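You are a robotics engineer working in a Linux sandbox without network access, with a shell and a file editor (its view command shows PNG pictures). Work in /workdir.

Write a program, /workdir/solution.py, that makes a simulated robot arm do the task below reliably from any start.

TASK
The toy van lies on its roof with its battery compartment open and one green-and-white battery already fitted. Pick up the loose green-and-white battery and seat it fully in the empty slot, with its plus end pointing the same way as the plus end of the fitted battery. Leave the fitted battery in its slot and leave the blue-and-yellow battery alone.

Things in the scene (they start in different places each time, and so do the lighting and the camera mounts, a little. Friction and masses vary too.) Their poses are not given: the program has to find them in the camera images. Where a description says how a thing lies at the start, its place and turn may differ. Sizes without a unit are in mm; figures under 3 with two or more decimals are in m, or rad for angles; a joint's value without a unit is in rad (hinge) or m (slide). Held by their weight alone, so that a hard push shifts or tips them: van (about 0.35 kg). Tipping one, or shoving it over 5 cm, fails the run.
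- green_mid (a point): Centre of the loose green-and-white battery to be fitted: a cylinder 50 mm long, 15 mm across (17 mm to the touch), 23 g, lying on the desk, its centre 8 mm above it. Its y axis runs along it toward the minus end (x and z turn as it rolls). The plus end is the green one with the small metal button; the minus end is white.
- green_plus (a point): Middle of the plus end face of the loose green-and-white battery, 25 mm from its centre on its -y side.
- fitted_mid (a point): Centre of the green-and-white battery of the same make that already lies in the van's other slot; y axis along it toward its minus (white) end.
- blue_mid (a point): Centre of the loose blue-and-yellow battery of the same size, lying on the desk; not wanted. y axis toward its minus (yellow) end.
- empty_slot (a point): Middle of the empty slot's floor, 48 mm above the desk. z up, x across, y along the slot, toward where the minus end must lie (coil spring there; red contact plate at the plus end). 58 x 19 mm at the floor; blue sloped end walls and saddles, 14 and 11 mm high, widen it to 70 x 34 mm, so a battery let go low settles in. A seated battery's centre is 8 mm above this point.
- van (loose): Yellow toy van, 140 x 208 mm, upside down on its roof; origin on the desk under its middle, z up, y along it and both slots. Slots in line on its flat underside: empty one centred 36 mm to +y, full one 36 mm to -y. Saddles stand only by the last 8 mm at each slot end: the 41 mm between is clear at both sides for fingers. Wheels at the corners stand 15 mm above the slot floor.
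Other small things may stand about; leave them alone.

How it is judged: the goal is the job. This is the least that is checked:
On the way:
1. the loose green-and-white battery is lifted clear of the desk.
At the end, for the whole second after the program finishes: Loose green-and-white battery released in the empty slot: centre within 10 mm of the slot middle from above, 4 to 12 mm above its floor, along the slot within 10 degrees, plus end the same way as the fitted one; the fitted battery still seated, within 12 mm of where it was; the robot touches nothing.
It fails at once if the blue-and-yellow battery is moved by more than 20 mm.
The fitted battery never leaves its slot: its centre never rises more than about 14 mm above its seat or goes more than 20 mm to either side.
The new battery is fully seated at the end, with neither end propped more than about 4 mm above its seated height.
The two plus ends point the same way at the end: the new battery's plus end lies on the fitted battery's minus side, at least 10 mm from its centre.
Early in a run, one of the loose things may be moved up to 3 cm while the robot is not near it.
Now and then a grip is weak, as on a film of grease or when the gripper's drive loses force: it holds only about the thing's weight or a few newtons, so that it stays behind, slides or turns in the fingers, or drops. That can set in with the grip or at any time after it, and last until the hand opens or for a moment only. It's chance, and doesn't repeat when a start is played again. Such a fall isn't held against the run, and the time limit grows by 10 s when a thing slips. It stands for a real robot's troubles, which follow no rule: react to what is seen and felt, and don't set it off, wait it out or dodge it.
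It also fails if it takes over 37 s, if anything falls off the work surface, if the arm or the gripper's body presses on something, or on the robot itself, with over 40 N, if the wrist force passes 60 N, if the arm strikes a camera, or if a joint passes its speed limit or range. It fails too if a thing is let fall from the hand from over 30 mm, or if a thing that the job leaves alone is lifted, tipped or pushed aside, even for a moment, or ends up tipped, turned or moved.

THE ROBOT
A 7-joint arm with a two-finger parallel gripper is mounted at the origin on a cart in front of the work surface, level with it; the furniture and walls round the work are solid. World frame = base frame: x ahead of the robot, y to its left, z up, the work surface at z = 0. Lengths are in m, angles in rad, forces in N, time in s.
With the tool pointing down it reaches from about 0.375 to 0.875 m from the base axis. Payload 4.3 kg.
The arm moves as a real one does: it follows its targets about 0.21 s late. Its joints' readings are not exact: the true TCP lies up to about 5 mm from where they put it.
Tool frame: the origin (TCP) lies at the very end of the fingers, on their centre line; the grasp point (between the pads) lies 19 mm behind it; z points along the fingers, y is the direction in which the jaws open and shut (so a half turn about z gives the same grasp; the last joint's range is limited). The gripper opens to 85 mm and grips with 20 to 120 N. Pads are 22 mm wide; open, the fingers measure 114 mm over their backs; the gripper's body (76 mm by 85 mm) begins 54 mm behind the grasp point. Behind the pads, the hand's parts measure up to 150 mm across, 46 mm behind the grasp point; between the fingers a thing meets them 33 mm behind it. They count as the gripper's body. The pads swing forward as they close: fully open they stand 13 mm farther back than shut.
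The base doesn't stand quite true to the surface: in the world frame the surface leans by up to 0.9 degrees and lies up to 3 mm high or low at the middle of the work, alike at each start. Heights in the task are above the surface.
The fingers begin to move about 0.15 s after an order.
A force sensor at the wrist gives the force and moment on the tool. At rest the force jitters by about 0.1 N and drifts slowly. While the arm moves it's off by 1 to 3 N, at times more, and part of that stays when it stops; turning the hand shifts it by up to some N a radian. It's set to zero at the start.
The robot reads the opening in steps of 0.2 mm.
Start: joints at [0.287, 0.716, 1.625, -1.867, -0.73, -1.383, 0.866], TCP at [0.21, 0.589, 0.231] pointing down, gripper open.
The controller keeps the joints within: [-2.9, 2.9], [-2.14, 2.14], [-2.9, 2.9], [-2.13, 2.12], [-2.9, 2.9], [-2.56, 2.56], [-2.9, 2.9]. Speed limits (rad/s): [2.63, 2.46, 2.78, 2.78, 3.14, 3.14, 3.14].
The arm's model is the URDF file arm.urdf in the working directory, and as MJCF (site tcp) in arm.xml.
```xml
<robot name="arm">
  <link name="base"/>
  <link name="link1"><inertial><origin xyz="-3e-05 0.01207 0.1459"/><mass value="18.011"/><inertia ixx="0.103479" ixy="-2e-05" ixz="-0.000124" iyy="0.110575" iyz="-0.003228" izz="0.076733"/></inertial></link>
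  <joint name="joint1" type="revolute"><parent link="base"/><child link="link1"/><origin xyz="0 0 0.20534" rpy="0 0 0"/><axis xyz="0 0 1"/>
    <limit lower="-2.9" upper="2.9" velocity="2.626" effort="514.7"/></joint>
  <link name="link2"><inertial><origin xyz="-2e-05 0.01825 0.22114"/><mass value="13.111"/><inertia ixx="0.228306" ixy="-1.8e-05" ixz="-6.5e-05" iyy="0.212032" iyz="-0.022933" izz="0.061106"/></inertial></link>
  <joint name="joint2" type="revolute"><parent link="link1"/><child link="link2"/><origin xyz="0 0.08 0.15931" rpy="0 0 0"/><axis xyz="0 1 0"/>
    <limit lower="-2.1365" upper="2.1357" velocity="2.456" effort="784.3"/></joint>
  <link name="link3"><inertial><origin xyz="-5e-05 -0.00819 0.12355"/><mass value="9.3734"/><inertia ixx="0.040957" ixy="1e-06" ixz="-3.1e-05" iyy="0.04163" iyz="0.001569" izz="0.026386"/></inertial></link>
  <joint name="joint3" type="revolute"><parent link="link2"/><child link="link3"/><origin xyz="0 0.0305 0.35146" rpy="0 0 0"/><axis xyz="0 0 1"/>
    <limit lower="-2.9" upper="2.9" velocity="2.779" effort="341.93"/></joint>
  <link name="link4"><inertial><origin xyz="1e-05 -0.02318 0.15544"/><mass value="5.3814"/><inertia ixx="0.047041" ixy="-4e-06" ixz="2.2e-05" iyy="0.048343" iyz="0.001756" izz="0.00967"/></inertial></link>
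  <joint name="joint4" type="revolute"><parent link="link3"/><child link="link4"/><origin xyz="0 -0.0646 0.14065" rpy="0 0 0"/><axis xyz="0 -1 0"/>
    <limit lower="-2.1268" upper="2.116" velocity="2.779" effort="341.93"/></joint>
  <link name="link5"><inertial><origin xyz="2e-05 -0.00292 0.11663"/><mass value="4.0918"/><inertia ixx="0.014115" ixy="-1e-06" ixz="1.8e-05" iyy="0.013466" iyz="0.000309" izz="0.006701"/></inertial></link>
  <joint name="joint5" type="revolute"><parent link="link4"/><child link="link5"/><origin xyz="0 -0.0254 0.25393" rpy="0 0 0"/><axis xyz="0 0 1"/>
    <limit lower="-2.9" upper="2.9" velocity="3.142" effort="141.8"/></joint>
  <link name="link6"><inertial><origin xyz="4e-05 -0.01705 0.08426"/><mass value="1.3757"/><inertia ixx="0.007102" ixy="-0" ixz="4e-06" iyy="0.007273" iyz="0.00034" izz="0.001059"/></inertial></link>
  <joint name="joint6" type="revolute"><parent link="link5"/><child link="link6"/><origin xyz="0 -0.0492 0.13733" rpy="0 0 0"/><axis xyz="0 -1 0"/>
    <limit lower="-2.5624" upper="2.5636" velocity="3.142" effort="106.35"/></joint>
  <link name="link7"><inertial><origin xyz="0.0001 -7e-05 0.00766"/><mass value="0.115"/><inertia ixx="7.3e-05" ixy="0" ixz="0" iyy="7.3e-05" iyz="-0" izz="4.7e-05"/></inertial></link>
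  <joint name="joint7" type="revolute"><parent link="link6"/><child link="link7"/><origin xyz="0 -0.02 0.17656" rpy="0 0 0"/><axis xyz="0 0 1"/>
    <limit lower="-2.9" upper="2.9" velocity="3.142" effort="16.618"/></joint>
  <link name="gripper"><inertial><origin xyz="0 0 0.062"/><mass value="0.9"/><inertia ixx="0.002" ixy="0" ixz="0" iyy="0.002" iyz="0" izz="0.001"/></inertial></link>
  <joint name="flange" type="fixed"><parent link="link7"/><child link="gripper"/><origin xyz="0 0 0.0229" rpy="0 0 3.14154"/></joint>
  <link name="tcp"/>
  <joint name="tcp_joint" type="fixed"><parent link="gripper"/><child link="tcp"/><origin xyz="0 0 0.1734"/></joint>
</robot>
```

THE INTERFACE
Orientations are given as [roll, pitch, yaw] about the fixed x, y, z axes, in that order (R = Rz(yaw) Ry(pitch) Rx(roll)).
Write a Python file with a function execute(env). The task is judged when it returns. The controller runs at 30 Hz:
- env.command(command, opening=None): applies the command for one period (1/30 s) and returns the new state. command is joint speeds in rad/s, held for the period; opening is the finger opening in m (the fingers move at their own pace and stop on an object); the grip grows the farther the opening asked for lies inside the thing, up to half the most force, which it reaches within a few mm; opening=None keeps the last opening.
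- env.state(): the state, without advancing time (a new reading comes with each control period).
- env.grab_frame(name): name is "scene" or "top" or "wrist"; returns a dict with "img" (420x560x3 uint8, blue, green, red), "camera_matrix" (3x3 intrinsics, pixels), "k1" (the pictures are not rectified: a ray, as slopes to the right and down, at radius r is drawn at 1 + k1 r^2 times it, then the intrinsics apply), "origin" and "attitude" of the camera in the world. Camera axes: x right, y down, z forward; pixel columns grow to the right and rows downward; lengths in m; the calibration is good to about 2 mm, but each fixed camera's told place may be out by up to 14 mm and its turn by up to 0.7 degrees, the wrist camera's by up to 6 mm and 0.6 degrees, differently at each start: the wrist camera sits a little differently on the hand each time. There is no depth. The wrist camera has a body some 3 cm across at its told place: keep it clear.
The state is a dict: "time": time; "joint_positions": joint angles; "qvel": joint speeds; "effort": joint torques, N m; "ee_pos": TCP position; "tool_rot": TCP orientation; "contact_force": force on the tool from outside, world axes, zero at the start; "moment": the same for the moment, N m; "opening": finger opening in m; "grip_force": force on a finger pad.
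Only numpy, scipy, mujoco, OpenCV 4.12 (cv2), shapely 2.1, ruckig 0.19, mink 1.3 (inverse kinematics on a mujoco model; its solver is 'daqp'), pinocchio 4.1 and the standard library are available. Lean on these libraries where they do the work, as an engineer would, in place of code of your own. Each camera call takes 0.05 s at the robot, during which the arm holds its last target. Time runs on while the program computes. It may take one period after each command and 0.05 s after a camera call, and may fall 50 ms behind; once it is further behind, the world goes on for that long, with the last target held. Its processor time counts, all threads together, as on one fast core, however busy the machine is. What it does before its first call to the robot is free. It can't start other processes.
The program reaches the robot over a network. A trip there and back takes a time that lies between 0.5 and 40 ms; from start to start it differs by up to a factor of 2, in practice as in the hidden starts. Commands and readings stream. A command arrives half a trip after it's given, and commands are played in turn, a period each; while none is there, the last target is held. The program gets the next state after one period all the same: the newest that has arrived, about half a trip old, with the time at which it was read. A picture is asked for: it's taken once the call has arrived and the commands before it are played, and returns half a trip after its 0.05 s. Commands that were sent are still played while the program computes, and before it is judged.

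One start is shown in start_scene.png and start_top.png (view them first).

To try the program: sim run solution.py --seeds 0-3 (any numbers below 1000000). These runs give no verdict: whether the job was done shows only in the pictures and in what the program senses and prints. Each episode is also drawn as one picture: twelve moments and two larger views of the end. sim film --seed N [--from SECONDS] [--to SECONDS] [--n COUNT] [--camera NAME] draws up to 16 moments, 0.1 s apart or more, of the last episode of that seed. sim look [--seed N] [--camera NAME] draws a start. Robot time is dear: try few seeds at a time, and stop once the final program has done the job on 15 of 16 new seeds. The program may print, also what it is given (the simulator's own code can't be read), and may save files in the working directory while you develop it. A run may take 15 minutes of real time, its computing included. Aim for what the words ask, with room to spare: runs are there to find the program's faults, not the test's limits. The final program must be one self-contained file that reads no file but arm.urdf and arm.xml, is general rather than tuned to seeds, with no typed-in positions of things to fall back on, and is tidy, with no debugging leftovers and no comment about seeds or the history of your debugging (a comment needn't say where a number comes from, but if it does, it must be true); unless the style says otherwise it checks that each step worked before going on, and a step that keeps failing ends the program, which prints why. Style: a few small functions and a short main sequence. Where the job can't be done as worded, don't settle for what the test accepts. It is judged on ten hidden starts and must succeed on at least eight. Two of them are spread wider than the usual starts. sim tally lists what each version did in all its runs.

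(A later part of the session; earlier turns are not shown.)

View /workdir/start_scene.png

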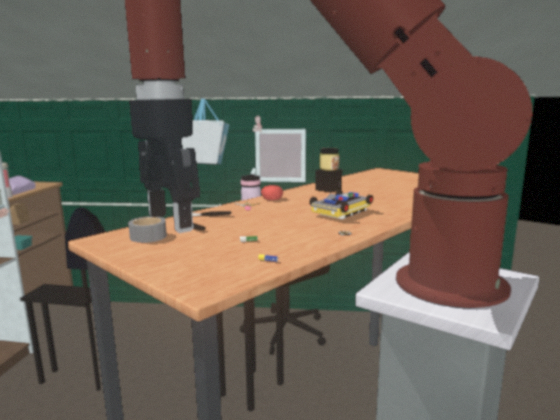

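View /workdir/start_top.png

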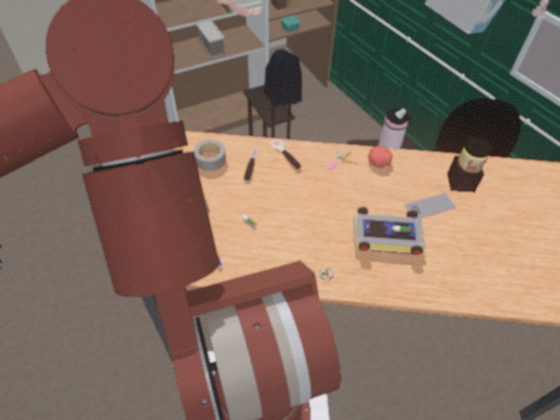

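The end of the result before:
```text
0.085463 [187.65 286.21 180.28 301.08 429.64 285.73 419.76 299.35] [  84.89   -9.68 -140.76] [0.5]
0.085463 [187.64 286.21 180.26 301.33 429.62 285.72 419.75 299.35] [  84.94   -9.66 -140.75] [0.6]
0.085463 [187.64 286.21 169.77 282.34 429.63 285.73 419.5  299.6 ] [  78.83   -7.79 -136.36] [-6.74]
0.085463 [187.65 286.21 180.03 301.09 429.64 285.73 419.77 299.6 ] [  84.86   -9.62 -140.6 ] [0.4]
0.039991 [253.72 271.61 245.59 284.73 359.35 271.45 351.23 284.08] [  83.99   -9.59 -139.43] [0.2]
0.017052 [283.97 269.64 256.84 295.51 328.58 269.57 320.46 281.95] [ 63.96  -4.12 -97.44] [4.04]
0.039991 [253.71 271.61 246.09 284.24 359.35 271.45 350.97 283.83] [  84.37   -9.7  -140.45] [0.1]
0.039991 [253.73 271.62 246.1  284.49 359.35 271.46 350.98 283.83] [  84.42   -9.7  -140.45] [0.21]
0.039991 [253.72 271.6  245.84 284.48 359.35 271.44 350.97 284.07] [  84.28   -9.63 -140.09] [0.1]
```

```bash
cd /workdir; cat > solution.py <<'E'
"""Seat the loose green-and-white battery in the toy van's empty slot.

All poses come from the wrist camera. Its place on the hand is corrected from where it sees
the fingertips, and heights are triangulated from two views, so the hand need not feel for the
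desk. The battery is always held with its plus end along the tool's x axis.
"""
from collections import namedtuple

import cv2
import mink
import mujoco
import numpy as np
from ruckig import InputParameter, Ruckig, Trajectory
from scipy.spatial.transform import Rotation

DT = 1 / 30
UP = np.array([0.0, 0.0, 1.0])
POSTURE = np.array([0.4, 0.7, -0.55, -1.6, 0.5, -0.85, -0.45])  # elbow aside: reaches close in
SURVEY_POINTS = [(0.62, -0.05, 0.45), (0.56, 0.2, 0.45), (0.56, -0.28, 0.45)]

WIDE, NARROW, SHUT = 0.085, 0.031, 0.010    # openings: to look, to straddle, to grip
TIP_FRONT, TIP_BACK = 0.011, 0.013          # open fingertip's front edge: along tool x and -z
DESK_AXIS, SLOT_AXIS = 0.008, 0.056         # nominal height of a battery's axis
BAND_AHEAD = 0.008                          # green band's middle, ahead of the battery's centre
BAND_RISE = 0.006                           # its visible half's centroid, above the axis
SLOT_PITCH = 0.072
PLATE_AHEAD = 0.030                         # red plate, ahead of its slot's middle
GRIP_DEPTH = 0.0045                         # fingertips below the battery's axis
RELEASE_GAP = 0.003
HOVER, CLEAR = 0.028, 0.09
ATTEMPTS = 4

Pose = namedtuple("Pose", "pos yaw")        # yaw is the direction of the plus end


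class StepFailed(Exception):
    pass


def heading(yaw):
    return np.array([np.cos(yaw), np.sin(yaw), 0.0])


def wrap(angle):
    return (angle + np.pi) % (2 * np.pi) - np.pi


def matrix(rpy):
    return Rotation.from_euler("xyz", rpy).as_matrix()


def offset(pose, point):
    """Horizontal distance of a point ahead of a pose and to its left."""
    return np.array([heading(pose.yaw), heading(pose.yaw + np.pi / 2)]) @ (point - pose.pos)


def nearest(poses, point, within):
    """The pose closest to a point as seen from above, or None if there is none so close."""
    gaps = [np.linalg.norm((p.pos - point)[:2]) for p in poses]
    return poses[np.argmin(gaps)] if poses and min(gaps) < within else None


# ---------------------------------------------------------------- seeing

class View:
    """A wrist picture, with the camera's and the tool's pose when it was taken."""

    def __init__(self, frame, state):
        self.img = frame["img"]
        self.hsv = cv2.cvtColor(self.img, cv2.COLOR_BGR2HSV)
        self.lens = frame["camera_matrix"], np.array([frame["k1"], 0, 0, 0])
        self.origin, self.rot = frame["origin"], matrix(frame["attitude"])
        self.tcp, self.tool, self.opening = state["ee_pos"], matrix(state["tool_rot"]), state["opening"]

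    def rays(self, pixels):
        flat = cv2.undistortPoints(np.array(pixels, float).reshape(-1, 1, 2), *self.lens)[:, 0]
        return np.c_[flat, np.ones(len(flat))] @ self.rot.T

    def pixel(self, point):
        local = ((point - self.origin) @ self.rot)[None]
        return cv2.projectPoints(local, np.zeros(3), np.zeros(3), *self.lens)[0].ravel()

    def patches(self, mask, z):
        """Centre, long direction, length and width of each whole blob, laid on the plane at z."""
        count, labels, stats, _ = cv2.connectedComponentsWithStats(mask)
        for i in range(1, count):
            x, y, w, h, area = stats[i]
            if 10 < area < 8000 and min(x, y, mask.shape[1] - x - w, mask.shape[0] - y - h) > 0:
                rays = self.rays(np.argwhere(labels[y:y + h, x:x + w] == i)[:, ::-1] + (x, y))
                points = self.origin + rays * (z - self.origin[2]) / rays[:, 2:]
                weights = np.abs(rays[:, 2]) ** -3.0    # area that a pixel covers on the plane
                spread, axes = np.linalg.eigh(np.cov(points[:, :2].T, aweights=weights))
                width, length = np.sqrt(12 * np.abs(spread))
                yield np.average(points, 0, weights), np.arctan2(*axes[::-1, 1]), length, width

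    def whiteness(self, point):
        colour = cv2.getRectSubPix(self.img, (5, 5), tuple(self.pixel(point))).mean((0, 1))
        return 2 * colour.min() - colour.max()

    def batteries(self, z):
        """Green-and-white batteries, taking their axes to lie at height z."""
        green = cv2.inRange(self.hsv, (36, 60, 30), (85, 255, 255))
        green = cv2.morphologyEx(green, cv2.MORPH_CLOSE, np.ones((3, 3)))
        found = []
        for centre, yaw, length, width in self.patches(green, z + BAND_RISE):
            if 0.022 < length < 0.050 and 0.008 < width < min(0.024, 0.7 * length):
                ends = [self.whiteness(centre + s * 0.72 * length * heading(yaw)) for s in (-1, 1)]
                yaw = wrap(yaw + np.pi * np.argmax(ends))
                if max(ends) > 30:
                    found.append(Pose(centre - BAND_AHEAD * heading(yaw) - BAND_RISE * UP, yaw))
        return found

    def empty_slot(self, fitted):
        """The slot behind a battery, from the two red plates; None if they are not both there."""
        red = (cv2.inRange(self.hsv, (0, 120, 70), (4, 255, 255))
               | cv2.inRange(self.hsv, (168, 120, 70), (180, 255, 255)))
        plates = [Pose(centre, yaw) for centre, yaw, length, _ in self.patches(red, fitted.pos[2])
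                  if 0.008 < length < 0.025]
        front, rear = (nearest(plates, fitted.pos + ahead * heading(fitted.yaw), 0.015)
                       for ahead in (PLATE_AHEAD, PLATE_AHEAD - SLOT_PITCH))
        if front is None or rear is None:
            return None
        yaw = np.arctan2(*(front.pos - rear.pos)[1::-1])
        return Pose(rear.pos - PLATE_AHEAD * heading(yaw), yaw)

    def fingertip_slopes(self, side):
        """Tool-frame slopes of the rays to an open fingertip's front edge and inner edge."""
        zoom, half = 4, 40
        guess = self.pixel(self.tcp + self.tool @ [TIP_FRONT, side * self.opening / 2, -TIP_BACK])
        patch = cv2.getRectSubPix(np.float32(self.img[..., 2]), (2 * half + 1,) * 2, tuple(guess))
        patch = cv2.resize(patch, None, fx=zoom, fy=zoom, interpolation=cv2.INTER_CUBIC)
        down, right = np.gradient(cv2.GaussianBlur(patch, (0, 0), 2))
        front = np.roll(cv2.blur(-down, (10 * zoom + 1, 1)), -7 * side * zoom, axis=1)
        inner = np.roll(cv2.blur(-side * right, (1, 12 * zoom + 1)), -9 * zoom, axis=0)
        peak = cv2.minMaxLoc(front.clip(0) * inner.clip(0))[3]
        corner = guess - half + (np.array(peak) + 0.5) / zoom - 0.5
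        rays = self.rays([corner + (7 * side, 0), corner + (0, 9)]) @ self.tool
        return rays.diagonal() / rays[:, 2]

    def mount_error(self):
        """The camera's true place on the hand minus its told one; None if the fingertips are unclear."""
        left, right = self.fingertip_slopes(-1), self.fingertip_slopes(1)
        depth = self.opening / (right[1] - left[1])
        place = [TIP_FRONT, 0, -TIP_BACK] - depth * np.append((left + right) / 2, 1)
        error = place - (self.origin - self.tcp) @ self.tool
        return error if abs(left[0] - right[0]) < 0.015 and np.abs(error).max() < 0.010 else None


# ---------------------------------------------------------------- moving

class Robot:
    def __init__(self, env):
        model = mujoco.MjModel.from_xml_path("arm.xml")
        self.config = mink.Configuration(model)
        self.tasks = [mink.FrameTask("tcp", "site", 100.0, 100.0), mink.PostureTask(model, np.eye(7)[2])]
        self.tasks[1].set_target(POSTURE)
        self.limits = [mink.ConfigurationLimit(model, min_distance_from_limits=0.06)]
        self.env, self.state = env, env.state()
        self.target = self.state["joint_positions"].copy()
        self.mount_errors = []

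    def solve(self, pos, yaw):
        """Joint angles that put the TCP at pos, pointing down."""
        bearing = np.arctan2(pos[1], pos[0])
        seed = POSTURE + np.eye(7)[0] * bearing
        seed[6] = wrap(seed[6] + bearing - yaw)
        if abs(seed[6]) > 2.6 and abs(self.target[6]) > 2.4:
            seed[6] = self.target[6]        # near the last joint's ends, stay at the same end
        self.config.update(seed.clip(-2.8, 2.8))
        turn = mink.SO3.from_rpy_radians(np.pi, 0, yaw)
        self.tasks[0].set_target(mink.SE3.from_rotation_and_translation(turn, np.array(pos)))
        for _ in range(40):
            step = mink.solve_ik(self.config, self.tasks, 1.0, "daqp", 1e-2, limits=self.limits)
            self.config.integrate_inplace(step, min(1.0, 0.4 / (np.abs(step).max() + 1e-9)))
            if np.abs(step).max() < 1e-4:
                break
        if np.linalg.norm(self.tasks[0].compute_error(self.config)) > 0.002:
            raise StepFailed(f"cannot reach {np.round(pos, 3)}")
        return self.config.q

    def step(self, joints, opening=None):
        self.state = self.env.command((joints - self.target) / DT, opening)
        self.target = joints

    def wait(self, seconds, opening=None):
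        for _ in range(round(seconds / DT)):
            self.step(self.target, opening)

    def go(self, pos, yaw, opening=None, pace=1.0):
        plan, path = InputParameter(7), Trajectory(7)
        plan.current_position, plan.target_position = self.target, self.solve(pos, yaw)
        plan.max_velocity = pace * np.repeat([1.6, 2.4], [4, 3])
        plan.max_acceleration = pace ** 2 * np.repeat([4.0, 7.0], [4, 3])
        plan.max_jerk = pace ** 3 * np.repeat([25.0, 40.0], [4, 3])
        Ruckig(7).calculate(plan, path)
        for t in np.arange(DT, path.duration + DT, DT):
            self.step(np.array(path.at_time(min(t, path.duration))[0]), opening)

    def lower(self, pos, yaw):
        """Descend to pos, ever slower; on meeting something, stop just above it."""
        gap, rest = self.state["ee_pos"][2] - pos[2], self.state["contact_force"][2]
        for _ in range(round(2.5 / DT)):
            gap = max(0.0, gap - DT * np.clip(3 * gap, 0.006, 0.05))
            self.step(self.solve(pos + gap * UP, yaw))
            height = self.state["ee_pos"][2] - pos[2]
            if self.state["contact_force"][2] - rest > 5:
                self.step(self.solve(pos + (height + 0.003) * UP, yaw))
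                self.wait(0.3)
                return
            if gap == 0 and height < 0.001:
                return

    def rise(self):
        """Lift the hand straight up, clear of the desk and the van."""
        pos = self.state["ee_pos"]
        self.go(pos + max(0.045, CLEAR - pos[2]) * UP, self.state["tool_rot"][2], pace=0.6)

    def look(self):
        """Settle and take a picture; one with the hand wide open also refines the camera's place."""
        self.wait(0.4)
        view = View(self.env.grab_frame("wrist"), self.state)
        if view.opening > WIDE - 0.001 and (error := view.mount_error()) is not None:
            self.mount_errors.append(error)
        if self.mount_errors:
            view.origin = view.origin + view.tool @ np.median(self.mount_errors, axis=0)
        return view

    def holding(self):
        return 0.014 < self.state["opening"] < 0.020


# ---------------------------------------------------------------- the steps of the job

def survey(robot):
    """Rough poses of the fitted and the loose battery, from high above."""
    fitted = None
    for point in SURVEY_POINTS:
        robot.go(point, 0.0, WIDE)
        view = robot.look()
        for battery in view.batteries(SLOT_AXIS):
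            if view.empty_slot(battery):
                fitted = battery
        loose = [b for b in view.batteries(SLOT_AXIS) if fitted and not nearest([b], fitted.pos, 0.015)]
        if loose:
            along, across = np.abs(offset(fitted, loose[0].pos) + (SLOT_PITCH / 2, 0))
            if along < 0.1 and across < 0.055:
                return fitted, loose[0]
            below = view.origin + (loose[0].pos - view.origin) * (
                view.origin[2] - DESK_AXIS) / (view.origin[2] - SLOT_AXIS)
            return fitted, nearest(view.batteries(DESK_AXIS), below, 0.02) or Pose(below, loose[0].yaw)
    raise StepFailed("cannot see both green-and-white batteries")


def measure(robot, guess, back):
    """Triangulate a battery from both sides, with the TCP `back` behind it. Returns it and the views."""
    left = heading(guess.yaw + np.pi / 2)
    stand = guess.pos - back * heading(guess.yaw) - 0.011 * left + CLEAR * UP
    first = 0.05 if left @ (robot.state["ee_pos"] - stand) > 0 else -0.05
    views = []
    for side in (first, -first):
        robot.go(stand + side * left, guess.yaw)
        views.append(robot.look())
    z = guess.pos[2]
    for _ in range(2):
        seen = [nearest(view.batteries(z), guess.pos, 0.06) for view in views]
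        if None in seen:
            raise StepFailed("a battery is not where it was")
        baseline = (views[0].origin - views[1].origin) @ left
        shift = (seen[0].pos - seen[1].pos) @ left
        z += (views[0].origin[2] - z) * shift / (shift - baseline)
    if abs(z - guess.pos[2]) > 0.02 or np.linalg.norm(seen[0].pos - seen[1].pos) > 0.008:
        raise StepFailed("the two views of a battery disagree")
    return average([Pose(np.append(p.pos[:2], z), p.yaw) for p in seen]), views


def average(poses):
    return Pose(np.mean([p.pos for p in poses], axis=0), np.angle(sum(np.exp(1j * p.yaw) for p in poses)))


def pick(robot, guess):
    """Grip the loose battery by its middle and lift it. Returns where the TCP gripped."""
    battery, _ = measure(robot, guess, back=0.04)
    if not robot.mount_errors:
        raise StepFailed("cannot make out the fingertips")
    robot.go(battery.pos + 0.8 * CLEAR * UP, battery.yaw, NARROW)
    robot.go(battery.pos + HOVER * UP, battery.yaw, pace=0.7)
    close_up = nearest(robot.look().batteries(battery.pos[2]), battery.pos, 0.004)
    if close_up is None:
        raise StepFailed("the battery has moved")
    robot.lower(close_up.pos - GRIP_DEPTH * UP, battery.yaw)
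    robot.wait(0.6, SHUT)
    grip = Pose(robot.state["ee_pos"], battery.yaw)
    robot.rise()
    if not robot.holding():
        raise StepFailed("the battery did not come up with the hand")
    return grip, battery.pos[2] - grip.pos[2]


def find_slot(robot, fitted):
    """Pose that a battery seated in the empty slot will have."""
    for _ in range(2):
        fitted, views = measure(robot, fitted, back=0.065)
        slots = [view.empty_slot(fitted) for view in views]
        if None not in slots:
            return average(slots)
    raise StepFailed("cannot make out the empty slot")


def place(robot, slot, depth):
    """Check how the battery lies in the hand, lower it into the slot and let go."""
    robot.go(slot.pos + HOVER * UP, slot.yaw, pace=0.8)
    view = robot.look()
    if not robot.holding():
        raise StepFailed("the battery fell from the hand")
    if not nearest(view.batteries(view.tcp[2] + depth), view.tcp, 0.004):
        raise StepFailed("the battery has shifted in the hand")
    robot.lower(slot.pos + (RELEASE_GAP - depth) * UP, slot.yaw)
    robot.wait(0.5, NARROW)
    robot.rise()


def check_seated(robot, slot):
    robot.go(slot.pos - 0.02 * heading(slot.yaw) + CLEAR * UP, slot.yaw)
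    battery = nearest(robot.look().batteries(slot.pos[2]), slot.pos, 0.006)
    if not battery or abs(offset(slot, battery.pos)[1]) > 0.003 or abs(wrap(battery.yaw - slot.yaw)) > 0.1:
        raise StepFailed("the battery is not seated")


def put_back(robot, grip):
    """Set the battery down where it was picked up."""
    robot.rise()
    robot.go(grip.pos + CLEAR * UP, grip.yaw)
    robot.go(grip.pos + HOVER * UP, grip.yaw, pace=0.7)
    robot.wait(0.3)
    robot.lower(grip.pos + 0.001 * UP, grip.yaw)
    robot.wait(0.5, NARROW)
    robot.rise()


def execute(env):
    robot = Robot(env)
    for _ in range(ATTEMPTS):
        try:
            fitted, loose = survey(robot)
            grip, depth = pick(robot, loose)
            slot = find_slot(robot, fitted)
            place(robot, slot, depth)
            check_seated(robot, slot)
            print("The battery is seated.")
            return
        except StepFailed as reason:
            print(f"At {robot.state['time']:.1f} s: {reason}.")
            if robot.holding():
                put_back(robot, grip)
    print(f"Giving up after {ATTEMPTS} attempts.")
E
cat > tail.py <<'E'

# ---- dev instrumentation
import pickle, time as _t
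def _wrap(name,fmt):
    f=globals()[name]
    def g(robot,*a,**k):
        r=f(robot,*a,**k); print(f"{robot.state['time']:.1f} {name}",fmt(r)); return r
    globals()[name]=g
def _p(p): return None if p is None else (np.round(p.pos*1e3,1).tolist(),round(float(np.degrees(p.yaw)),1))
_wrap('survey',lambda r:[_p(x) for x in r]);_wrap('measure',lambda r:_p(r[0]));_wrap('pick',lambda r:(_p(r[0]),round(r[1]*1e3,1)));_wrap('find_slot',_p)
_V=[];_look=Robot.look;_lower=Robot.lower;_ex=execute;_R=[]
def look(s):
    v=_look(s);_V.append((s.state['time'],dict(v.__dict__)));_R[:]=[s];return v
def lower(s,pos,yaw):
    t=s.state['time'];f=s.state['contact_force'];_lower(s,pos,yaw);print('  lower',round(s.state['time']-t,2),np.round((s.state['ee_pos']-pos)*1e3,1),np.round(s.state['contact_force']-f,1),'q',s.target.round(2),'grip',round(s.state['grip_force'],1),s.state['opening'])
Robot.look=look;Robot.lower=lower
def execute(env):
    try: _ex(env)
    finally:
        print('mount',np.round(np.array(_R[0].mount_errors)*1e3,1).tolist())
        name='d/r_%08d.pkl'%(abs(_V[0][1]['lens'][1][0])*1e8); print(name)
        pickle.dump(_V,open(name,'wb'))
E
cat > t.py <<'E'
from solution import *
import pickle,time
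np.set_printoptions(suppress=True,precision=3,linewidth=200)
V,L=pickle.load(open('d/p1.pkl','rb'))
for s,f in V[:8]:
    t=time.process_time();v=View(f,s); v.origin=v.origin+v.tool@[.0049,.003,.0014]
    B=v.batteries(.056); print(B,[v.empty_slot(b) for b in B],v.batteries(.008),v.mount_error(),time.process_time()-t)
class E:
    def state(s): return {'joint_positions':np.zeros(7)}
r=Robot(E()); bad=0;Q=[]
for x in (.36,.45,.55,.7):
  for y in (-.35,0,.3):
    for z in (0.003,.15):
      for yaw in np.arange(-3.14,3.14,.1):
        try:Q.append(r.solve([x,y,z],yaw))
        except StepFailed as e: print(e,yaw)
Q=np.array(Q);print(Q.min(0),Q.max(0))
for p in SURVEY_POINTS: print(r.solve(p,0))
E
python3 t.py
```

```text
[Pose(pos=array([ 0.582, -0.247,  0.056]), yaw=np.float64(-1.0049159263273992)), Pose(pos=array([0.533, 0.002, 0.056]), yaw=np.float64(-1.6099915551131456))] [Pose(pos=array([ 0.543, -0.187,  0.056]), yaw=np.float64(-1.024587338666157)), None] [Pose(pos=array([ 0.573, -0.268,  0.008]), yaw=np.float64(-1.0049159263273975)), Pose(pos=array([0.519, 0.005, 0.008]), yaw=np.float64(-1.6099915551131474))] [ 0. -0.  0.] 0.018245808000000086
[Pose(pos=array([ 0.582, -0.248,  0.056]), yaw=np.float64(-1.0248040270268532)), Pose(pos=array([ 0.534, -0.023,  0.056]), yaw=np.float64(-1.5992018636817962))] [Pose(pos=array([ 0.544, -0.186,  0.056]), yaw=np.float64(-1.0309307114332735)), None] [Pose(pos=array([ 0.576, -0.258,  0.008]), yaw=np.float64(-1.0248040270268532)), Pose(pos=array([0.519, 0.005, 0.008]), yaw=np.float64(-1.5992018636817962))] [ 0. -0.  0.] 0.01257101599999988
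[Pose(pos=array([ 0.581, -0.25 ,  0.056]), yaw=np.float64(-1.0218318468864265))] [Pose(pos=array([ 0.544, -0.188,  0.056]), yaw=np.float64(-1.0318137881082994))] [Pose(pos=array([ 0.58 , -0.247,  0.008]), yaw=np.float64(-1.0218318468864265))] None 0.010318762000000037
[Pose(pos=array([ 0.579, -0.248,  0.056]), yaw=np.float64(-1.0106477257006183))] [Pose(pos=array([ 0.542, -0.185,  0.056]), yaw=np.float64(-1.0339193335071675))] [Pose(pos=array([ 0.603, -0.276,  0.008]), yaw=np.float64(-1.0106477257006183))] [0. 0. 0.] 0.009827282000000048
[Pose(pos=array([0.531, 0.017, 0.056]), yaw=np.float64(-1.616855252954032))] [None] [Pose(pos=array([ 0.538, -0.004,  0.008]), yaw=np.float64(-1.616855252954032))] None 0.011353975999999877
[Pose(pos=array([0.554, 0.003, 0.056]), yaw=np.float64(-1.6476497370550902))] [None] [Pose(pos=array([ 0.542, -0.006,  0.008]), yaw=np.float64(-1.6476497370550902))] None 0.009849296000000063
[Pose(pos=array([ 0.533, -0.022,  0.056]), yaw=np.float64(-1.638045006704699))] [None] [Pose(pos=array([ 0.539, -0.008,  0.008]), yaw=np.float64(-1.638045006704699))] None 0.011398314999999881
[Pose(pos=array([ 0.532, -0.024,  0.056]), yaw=np.float64(-1.6442686935981863))] [None] [Pose(pos=array([ 0.539, -0.008,  0.008]), yaw=np.float64(-1.6442686935981863))] None 0.009973385000000112
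cannot reach [0.36  0.    0.003] 2.0600000000000045
cannot reach [0.36  0.    0.003] 2.160000000000004
cannot reach [0.36  0.    0.003] 2.2600000000000047
cannot reach [0.36  0.    0.003] 2.360000000000005
cannot reach [0.36  0.    0.003] 2.460000000000005
cannot reach [0.36  0.    0.003] 2.5600000000000045
cannot reach [0.36  0.    0.003] 2.660000000000005
cannot reach [0.36 0.   0.15] 2.660000000000005
cannot reach [ 0.55 -0.35  0.15] 2.160000000000004
cannot reach [ 0.7   -0.35   0.003] 2.2600000000000047
cannot reach [ 0.7   -0.35   0.003] 2.360000000000005
cannot reach [ 0.7   -0.35   0.003] 2.460000000000005
cannot reach [ 0.7  -0.35  0.15] 2.2600000000000047
cannot reach [ 0.7  -0.35  0.15] 2.360000000000005
cannot reach [ 0.7  -0.35  0.15] 2.460000000000005
cannot reach [ 0.7  -0.35  0.15] 2.5600000000000045
cannot reach [0.7   0.    0.003] 2.7600000000000056
cannot reach [0.7  0.   0.15] 2.7600000000000056
cannot reach [0.7   0.3   0.003] -3.14
cannot reach [0.7   0.3   0.003] -3.04
cannot reach [0.7   0.3   0.003] -2.94
cannot reach [0.7  0.3  0.15] -3.14
cannot reach [0.7  0.3  0.15] -3.04
cannot reach [0.7  0.3  0.15] -2.94
[-0.52   0.494 -1.554 -2.067  0.307 -1.617 -2.84 ] [ 1.353  1.624 -0.176 -0.62   1.573 -0.406  2.84 ]
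[ 0.224  0.662 -0.55  -0.874  0.329 -1.676 -0.191]
[ 0.682  0.6   -0.55  -0.975  0.3   -1.636  0.234]
[-0.165  0.671 -0.55  -0.858  0.333 -1.682 -0.574]
```

```bash
cd /workdir; python3 - <<'E'
s=open('solution.py').read()
a=s.index('    def solve(');b=s.index('    def step(')
s=s[:a]+'''    def solve(self, pos, yaw, seed):
        """Joint angles near seed that put the TCP at pos, pointing down; None if there are none."""
        self.config.update(seed.clip(-2.8, 2.8))
        turn = mink.SO3.from_rpy_radians(np.pi, 0, yaw)
        self.tasks[0].set_target(mink.SE3.from_rotation_and_translation(turn, np.array(pos)))
        for _ in range(25):
            step = mink.solve_ik(self.config, self.tasks, 1.0, "daqp", 1e-2, limits=self.limits)
            self.config.integrate_inplace(step, min(1.0, 0.4 / (np.abs(step).max() + 1e-9)))
            if np.abs(step).max() < 1e-4:
                break
        return self.config.q if np.linalg.norm(self.tasks[0].compute_error(self.config)) < 0.002 else None

    def choose(self, pos, yaw):
        """Joint angles for a pose. Near the last joint's limits, both ends of its range are tried."""
        bearing = np.arctan2(pos[1], pos[0])
        spin = wrap(POSTURE[6] + bearing - yaw)
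        seeds = [np.r_[POSTURE[0] + bearing, POSTURE[1:6], s] for s in ([spin, -spin] if abs(spin) > 2.3 else [spin])]
        options = [q for seed in seeds if (q := self.solve(pos, yaw, seed)) is not None]
        if not options:
            raise StepFailed(f"cannot reach {np.round(pos, 3)}")
        return min(options, key=lambda q: 12 * abs(q[2] - POSTURE[2]) + abs(q[6] - self.target[6]))

'''+s[b:]
s=s.replace("self.target, self.solve(pos, yaw)","self.target, self.choose(pos, yaw)")
s=s.replace("self.step(self.solve(pos + gap * UP, yaw))","self.nudge(pos + gap * UP, yaw)")
s=s.replace("self.step(self.solve(pos + (height + 0.003) * UP, yaw))","self.nudge(pos + (height + 0.003) * UP, yaw)")
s=s.replace('''    def lower(''','''    def nudge(self, pos, yaw):
        joints = self.solve(pos, yaw, self.target)
        if joints is None:
            raise StepFailed(f"cannot reach {np.round(pos, 3)}")
        self.step(self.target + (joints - self.target).clip(-DT, DT))

    def lower(''')
s=s.replace("self.config.update(seed.clip(-2.8, 2.8))","self.config.update(seed.clip(-2.84, 2.84))")
a=s.index('    fitted = None\n');b=s.index('    raise StepFailed("cannot see both')
s=s[:a]+'''    fitted, others = None, []
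    for point in SURVEY_POINTS:
        robot.go(point, 0.0, WIDE)
        view = robot.look()
        for battery in view.batteries(SLOT_AXIS):
            if view.empty_slot(battery):
                fitted = battery
            else:
                others.append((battery, view.origin))
        for (pos, yaw), eye in others if fitted else []:
            if np.linalg.norm(pos - fitted.pos) > 0.015:
                on_van = (np.abs(offset(fitted, pos) + (SLOT_PITCH / 2, 0)) < VAN_DECK).all()
                z = SLOT_AXIS if on_van else DESK_AXIS
                return fitted, Pose(pos + (pos - eye) * (z - pos[2]) / (pos[2] - eye[2]), yaw)
'''+s[b:]
s=s.replace("SLOT_PITCH = 0.072\n","SLOT_PITCH = 0.072\nVAN_DECK = (0.1, 0.055)                     # half length and half width of the van's underside\n")
open('solution.py','w').write(s)
E
cat > t.py <<'E'
from solution import *
import pickle,time
np.set_printoptions(suppress=True,precision=3,linewidth=200)
class E:
    def state(s): return {'joint_positions':np.zeros(7)}
r=Robot(E()); Q=[];rng=np.random.default_rng(0)
m=r.config.model;d=mujoco.MjData(m)
def fk(q):
    d.qpos[:]=q;mujoco.mj_kinematics(m,d);return d.site_xpos[0].copy()
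W=[];T=0
for k in range(600):
    p=np.array([rng.uniform(.39,.7),rng.uniform(-.1,.3),.008]);yaw=rng.uniform(-np.pi,np.pi) if k%2 else wrap(np.arctan2(p[1],p[0])+2.7+rng.uniform(-.6,.6))
    h,l=heading(yaw),heading(yaw+np.pi/2);r.target=r.choose(SURVEY_POINTS[0],0);st=p-.04*h+.09*UP
    seq=[(st+.04*l,yaw),(st-.06*l,yaw),(p+.072*UP,yaw),(p+.028*UP,yaw),(p,yaw),(p+.082*UP,yaw),(np.array([rng.uniform(.4,.6),rng.uniform(-.25,-.05),.146]),-1.57+rng.uniform(-.7,.7))]
    dev=[];fl=[]
    try:
        for i,(a,y) in enumerate(seq):
            t=time.process_time();q=r.choose(a,y) if i!=4 else r.solve(a,y,r.target);T=max(T,time.process_time()-t)
            if q is None: raise StepFailed('lower')
            Q.append(q)
            dev.append(min(fk(r.target+(q-r.target)*s)[2] for s in np.linspace(0,1,9))-min(a[2],fk(r.target)[2]))
            if i and i<6 and abs(q[6]-r.target[6])>2: print('flip',i,p,round(yaw,2),r.target[2].round(2),q[2].round(2),round(dev[-1],3))
            r.target=q
        W.append(dev)
    except StepFailed as e: print(e,i,p,yaw)
Q=np.array(Q);print(Q.min(0),Q.max(0),np.min(W,0),T)
E
python3 t.py
```

```text
flip 1 [0.502 0.067 0.008] 2.88 -0.86 -0.32 -0.011
flip 1 [0.502 0.131 0.008] 2.99 -0.91 -0.34 -0.012
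flip 1 [0.475 0.275 0.008] -2.98 -0.91 -0.29 -0.013
flip 1 [ 0.633 -0.097  0.008] 2.69 -1.07 -0.22 -0.02
flip 3 [0.391 0.107 0.008] 2.81 -0.39 -0.86 -0.0
flip 1 [0.535 0.128 0.008] 3.01 -0.91 -0.29 -0.013
flip 1 [0.466 0.199 0.008] 3.12 -0.91 -0.36 -0.011
flip 1 [0.571 0.074 0.008] 2.95 -0.9 -0.24 -0.015
flip 1 [0.428 0.1   0.008] 2.89 -0.87 -0.41 -0.008
lower 4 [0.414 0.02  0.008] 2.622495633918195
flip 1 [0.436 0.085 0.008] 2.85 -0.87 -0.41 -0.008
flip 1 [ 0.599 -0.005  0.008] 2.83 -0.94 -0.22 -0.017
flip 1 [0.669 0.136 0.008] 3.14 -1.04 -0.07 -0.023
flip 1 [0.47  0.181 0.008] 3.08 -0.9 -0.36 -0.011
flip 1 [0.628 0.079 0.008] 3.01 -0.95 -0.15 -0.019
[-0.145  0.551 -1.388 -2.067 -0.163 -1.503 -2.84 ] [ 1.22   1.481  0.183 -0.54   1.379 -0.388  2.84 ] [-0.    -0.023 -0.001 -0.    -0.     0.    -0.001] 0.014917265999999985
```

```bash
cd /workdir; sed -i 's/12 \* abs(q\[2\]/5 * abs(q[2]/' solution.py; python3 t.py; cat solution.py tail.py > dev.py; sim run dev.py --seeds 1-2
```

```text
flip 3 [0.391 0.107 0.008] 2.81 -0.39 -0.86 -0.0
lower 4 [0.414 0.02  0.008] 2.622495633918195
flip 1 [0.669 0.136 0.008] 3.14 -1.04 -0.07 -0.023
[-0.156  0.551 -1.539 -2.067 -0.163 -1.564 -2.84 ] [ 1.22   1.533  0.183 -0.54   1.522 -0.388  2.84 ] [-0.    -0.023 -0.001 -0.    -0.     0.    -0.001] 0.013972604
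seed 1: ran (18.44 s)
  peaks (forces smoothed over 0.04 s; joint_speed as a share of its limit): {'wrist_N': 43.03, 'joint_speed': 0.73}
  printed:
    2.3 survey [([582.3, -247.3, 56.0], -57.9), ([519.3, 5.4, 8.0], -94.4)]
    5.2 measure ([515.9, 3.0, 3.1], -93.8)
      lower 1.55 [1.1 1.  3.3] [-0.2 -0.1 -0.1] q [ 0.43  0.98 -0.55 -1.69  0.75 -0.69  1.12] grip 0.0 0.031059
    10.0 pick (([517.8, 5.6, 4.7], -93.8), np.float64(-1.6))
    12.4 measure ([580.9, -249.5, 53.9], -58.3)
    12.4 find_slot ([543.2, -187.0, 53.9], -59.0)
      lower 1.32 [0.7 0.5 1. ] [-0.4  0.5 -0. ] q [ 0.06  0.94 -0.55 -1.53  0.6  -0.84  0.32] grip 58.6 0.014413
    The battery is seated.
    mount [[4.9, 3.0, 1.3], [4.9, 3.0, 1.1], [4.9, 3.0, 1.1]]
    d/r_05338630.pkl
seed 2: stopped at 4.68 s: the arm or the gripper's body pressed on something with over 40 N (arm wrist2 on ceiling_1_c4) (4.68 s)
  peaks (forces smoothed over 0.04 s; joint_speed as a share of its limit): {'wrist_N': 6.95, 'joint_speed': 0.58}
  printed:
    mount [[7.1, -1.9, -0.0], [7.2, -2.1, -0.3]]
    d/r_05338630.pkl
seed 1 drawn, picture: /workdir/pics/film_5_1.png
seed 2 drawn, picture: /workdir/pics/film_5_2.png
2 run
```

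View /workdir/pics/film_5_1.png

View /workdir/pics/film_5_2.png

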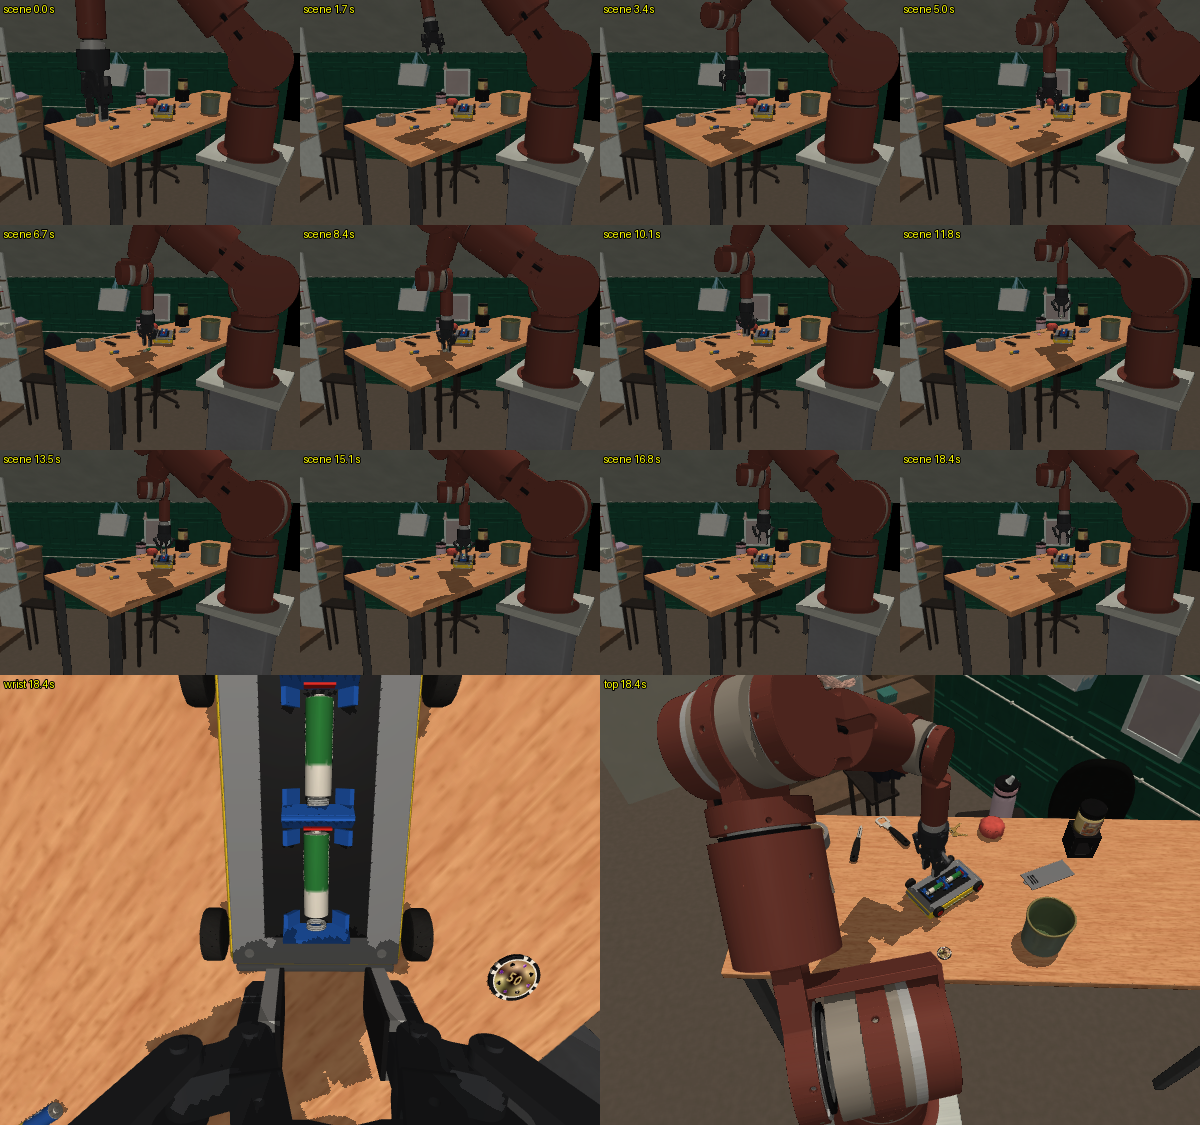

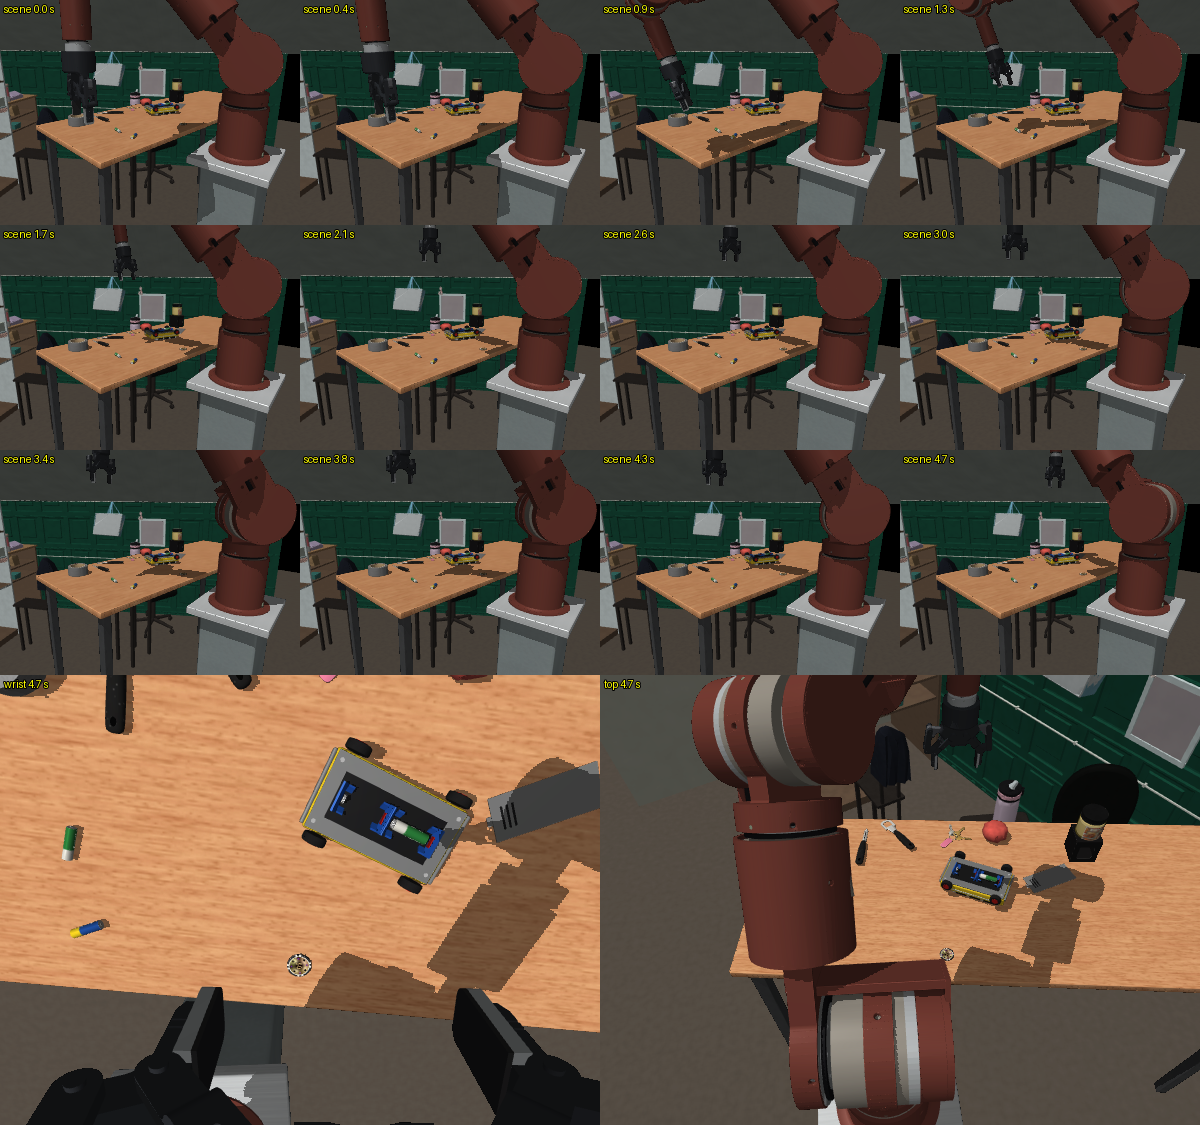

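```bash
cd /workdir; sed -i "s|name='d/r_%08d.pkl'%(.*); print|name='d/r_%06d.pkl'%(int(_V[0][1]['img'].sum())%1000000); print|" tail.py
cat > u.py <<'E'
from solution import *
import pickle,sys,glob
np.set_printoptions(suppress=True,precision=4,linewidth=200)
def load(n):
    out=[]
    for t,d in pickle.load(open(n,'rb')):
        v=View.__new__(View);v.__dict__.update(d);v.t=t;out.append(v)
    return out
E
cat > t.py <<'E'
from u import *
V=load('d/r_05338630.pkl')
for v in V:
    B=v.batteries(.056);print(B,[v.empty_slot(b) for b in B])
v=V[0]
red = (cv2.inRange(v.hsv, (0, 120, 70), (4, 255, 255))| cv2.inRange(v.hsv, (168, 120, 70), (180, 255, 255)))
c=lambda I:cv2.resize(I[40:220,340:560],None,fx=4,fy=4,interpolation=0)
cv2.imwrite('m.png',np.hstack([c(v.img),c(cv2.cvtColor(red,8))]))
E
python3 t.py
cat solution.py > p2.py; cat >> p2.py <<'E'
import pickle
def execute(env):
    r=Robot(env);V=[]
    def look():
        v=r.look();V.append((r.state['time'],dict(v.__dict__,q=r.state['joint_positions'])));return v
    r.go((.56,0,.33),0,WIDE);look()
    p=np.array([.516,.003,.008]);yaw=np.radians(-93.8);l=heading(yaw+np.pi/2);h=heading(yaw)
    st=p-.04*h-.011*l+.09*UP
    for d in [.05*l,-.05*l,.05*l,0*l,-.05*l,0*l,.04*h,-.03*h,.04*h]:
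        r.go(st+d,yaw);look();r.wait(.3);look()
    r.go(p+.011*l*0+.028*UP,yaw,pace=.7);look();r.wait(.3);look()
    pickle.dump(V,open('d/p2.pkl','wb'))
E
sim run p2.py --seeds 1
```

View /workdir/m.png

```text
[Pose(pos=array([ 0.5823, -0.2473,  0.056 ]), yaw=np.float64(-1.0101627897790912)), Pose(pos=array([0.5347, 0.0018, 0.056 ]), yaw=np.float64(-1.6483405053168605))] [Pose(pos=array([ 0.5436, -0.1862,  0.056 ]), yaw=np.float64(-1.0313295960034152)), None]
[Pose(pos=array([ 0.5276, -0.0058,  0.056 ]), yaw=np.float64(-1.6371469992546759))] [None]
[Pose(pos=array([ 0.5048, -0.0038,  0.056 ]), yaw=np.float64(-1.6355871148605896))] [None]
[Pose(pos=array([ 0.5176, -0.0206,  0.056 ]), yaw=np.float64(-1.63644664741836))] [None]
[Pose(pos=array([ 0.5814, -0.2495,  0.056 ]), yaw=np.float64(-1.0085286686564885))] [Pose(pos=array([ 0.5435, -0.1875,  0.056 ]), yaw=np.float64(-1.0357268945052185))]
[Pose(pos=array([ 0.5805, -0.2497,  0.056 ]), yaw=np.float64(-1.0253415199342193))] [Pose(pos=array([ 0.5434, -0.1874,  0.056 ]), yaw=np.float64(-1.0233102094143611))]
[Pose(pos=array([ 0.5812, -0.2499,  0.056 ]), yaw=np.float64(-1.0219290291492236)), Pose(pos=array([ 0.5335, -0.1754,  0.056 ]), yaw=np.float64(-0.997032379475435))] [Pose(pos=array([ 0.5434, -0.1878,  0.056 ]), yaw=np.float64(-1.0282237538692034)), None]
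[Pose(pos=array([ 0.5811, -0.2497,  0.056 ]), yaw=np.float64(-1.0287506655218017)), Pose(pos=array([ 0.546 , -0.1906,  0.056 ]), yaw=np.float64(-1.00465732833986))] [None, None]
seed 1: ran (22.42 s)
  peaks (forces smoothed over 0.04 s; joint_speed as a share of its limit): {'wrist_N': 1.85, 'joint_speed': 0.73}
seed 1 drawn, picture: /workdir/pics/film_6_1.png
1 run
```

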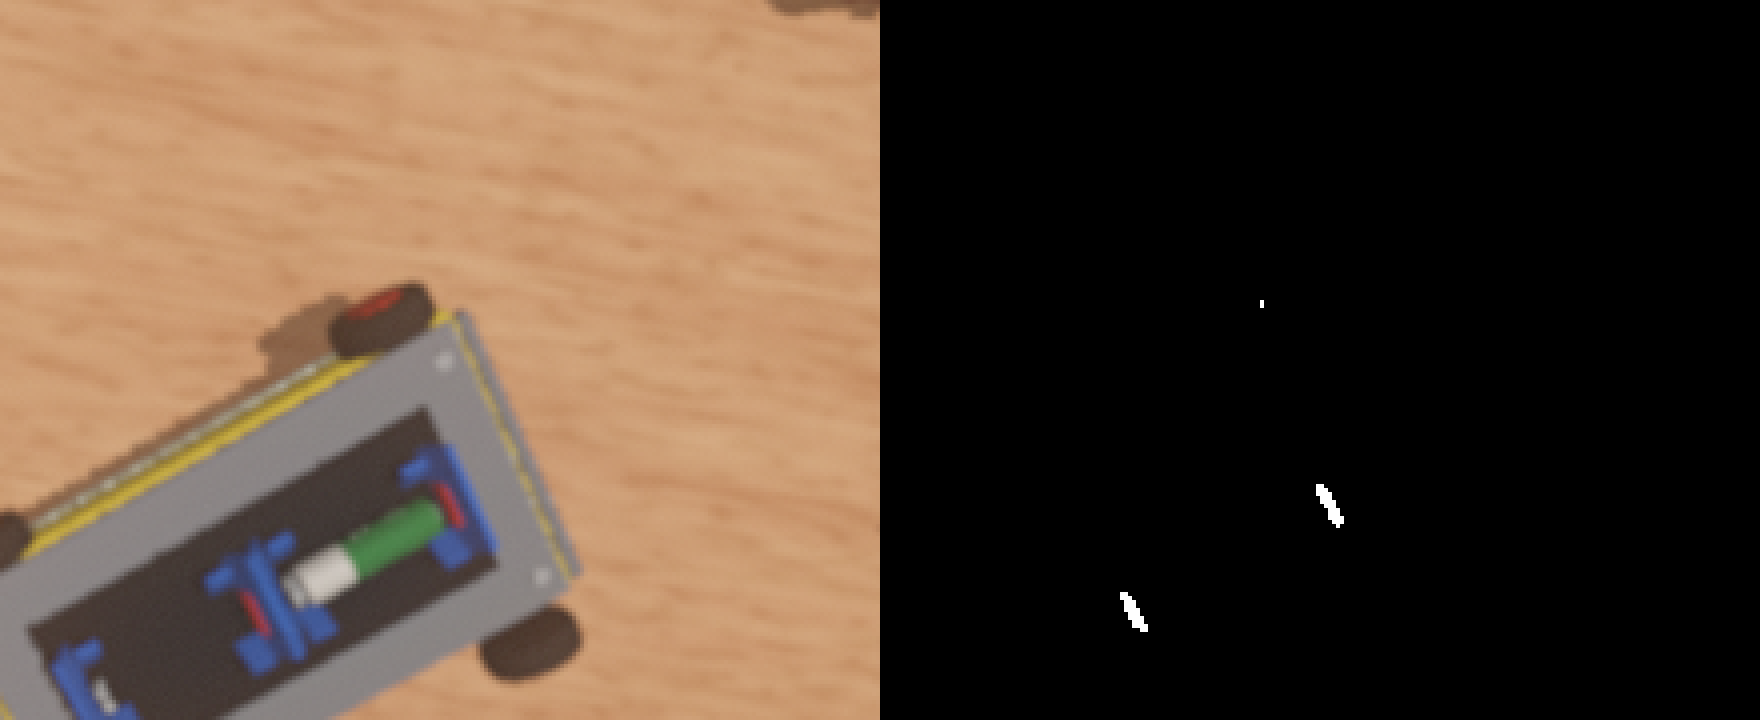

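```bash
cd /workdir; cat > t.py <<'E'
from u import *
np.set_printoptions(precision=2)
V=load('d/p2.pkl')
yaw=np.radians(-93.8);l=heading(yaw+np.pi/2);h=heading(yaw);P=Pose(np.array([.516,.003,.008]),yaw)
for v in V:
    b=nearest(v.batteries(.0095),P.pos,.05)
    green = cv2.inRange(v.hsv, (36, 60, 30), (85, 255, 255))
    g=[x for x in v.patches(green,.0095) if np.linalg.norm(x[0]-P.pos)<.05][0]
    print(round(v.t,2),offset(P,v.origin)*1e3,round(v.origin[2]*1e3,1),offset(P,b.pos)*1e3,np.array(g[2:])*1e3,np.round(np.degrees(b.yaw),1),v.q*100)
E
python3 t.py
```

```text
2.33 [-17.07 127.22] 468.3 [-1.57  2.96] [30.82 11.49] -95.2 [  41.1    57.49  -54.42 -134.03   29.67 -131.21  -14.11]
3.95 [43.68 51.07] 240.6 [0.98 1.25] [32.21 12.9 ] -93.4 [  47.93   85.57  -54.94 -156.34   54.11  -87.39  136.34]
4.7 [44.39 49.01] 239.7 [0.8 1.2] [32.32 12.78] -93.8 [  47.93   85.57  -54.96 -156.73   54.19  -87.3   136.58]
5.88 [ 44.27 -49.26] 239.6 [ 1.03 -1.4 ] [32.15 13.25] -93.7 [  57.21   72.95  -55.01 -183.75   55.08  -72.83  135.11]
6.63 [ 44.99 -51.1 ] 238.9 [ 1.1  -1.48] [32.31 13.31] -93.7 [  57.2    72.94  -55.01 -184.12   55.09  -72.76  135.05]
7.82 [44.42 46.84] 238.8 [0.89 1.02] [32.38 12.87] -93.0 [  48.11   85.54  -55.01 -157.21   54.31  -87.15  136.52]
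8.57 [44.79 48.96] 239.6 [0.9  1.13] [32.23 12.81] -93.5 [  47.92   85.62  -55.01 -156.73   54.19  -87.3   136.58]
9.58 [44.57  1.05] 240.1 [ 0.86 -0.11] [32.44 12.54] -93.3 [  52.38   79.22  -54.99 -170.33   54.47  -80.02  135.53]
10.34 [44.38 -0.96] 239.0 [ 0.9 -0.1] [32.31 12.6 ] -94.5 [  52.5    79.22  -54.95 -170.75   54.59  -79.9   135.48]
11.36 [ 43.91 -49.89] 239.9 [ 1.01 -1.42] [32.47 13.19] -93.7 [  57.25   72.74  -54.95 -183.92   55.08  -72.81  135.05]
12.11 [ 44.42 -51.12] 239.1 [ 0.93 -1.45] [32.35 13.26] -93.7 [  57.25   72.84  -54.95 -184.14   55.09  -72.76  135.05]
13.12 [44.86 -3.37] 237.7 [ 0.92 -0.13] [32.39 12.75] -94.1 [  52.56   79.26  -54.95 -171.23   54.7   -79.8   135.42]
13.88 [44.66 -1.32] 239.1 [ 0.92 -0.13] [32.38 12.83] -93.7 [  52.47   79.15  -54.95 -170.83   54.59  -79.9   135.47]
14.79 [85.59 -1.18] 239.3 [ 0.81 -0.05] [32.65 12.91] -93.9 [  44.71   78.57  -54.95 -171.98   54.59  -79.34  127.52]
15.54 [84.58 -1.29] 239.1 [ 0.85 -0.07] [32.58 13.07] -93.1 [  44.95   78.57  -54.95 -172.08   54.59  -79.24  127.43]
16.56 [14.74 -1.6 ] 239.1 [ 0.92 -0.3 ] [32.15 12.56] -93.0 [  57.96   79.82  -55.01 -169.44   54.59  -80.59  141.38]
17.31 [14.45 -1.23] 239.1 [ 0.65 -0.23] [32.02 12.82] -93.9 [  57.96   79.89  -55.01 -169.3    54.59  -80.69  141.49]
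18.32 [84.99 -0.65] 239.6 [ 0.78 -0.15] [32.56 12.97] -93.8 [  44.89   78.61  -55.01 -171.89   54.52  -79.35  127.54]
19.07 [85.09 -1.06] 239.5 [ 0.79 -0.02] [32.44 12.98] -93.7 [  44.91   78.55  -55.01 -172.04   54.52  -79.24  127.43]
20.32 [84.45  9.72] 177.2 [0.91 0.4 ] [32.84 13.42] -93.9 [  43.     91.59  -54.94 -169.66   67.41  -72.67  117.15]
21.07 [84.24 10.34] 177.4 [0.95 0.39] [32.94 13.44] -93.3 [  43.     91.56  -54.94 -169.57   67.46  -72.64  117.12]
```

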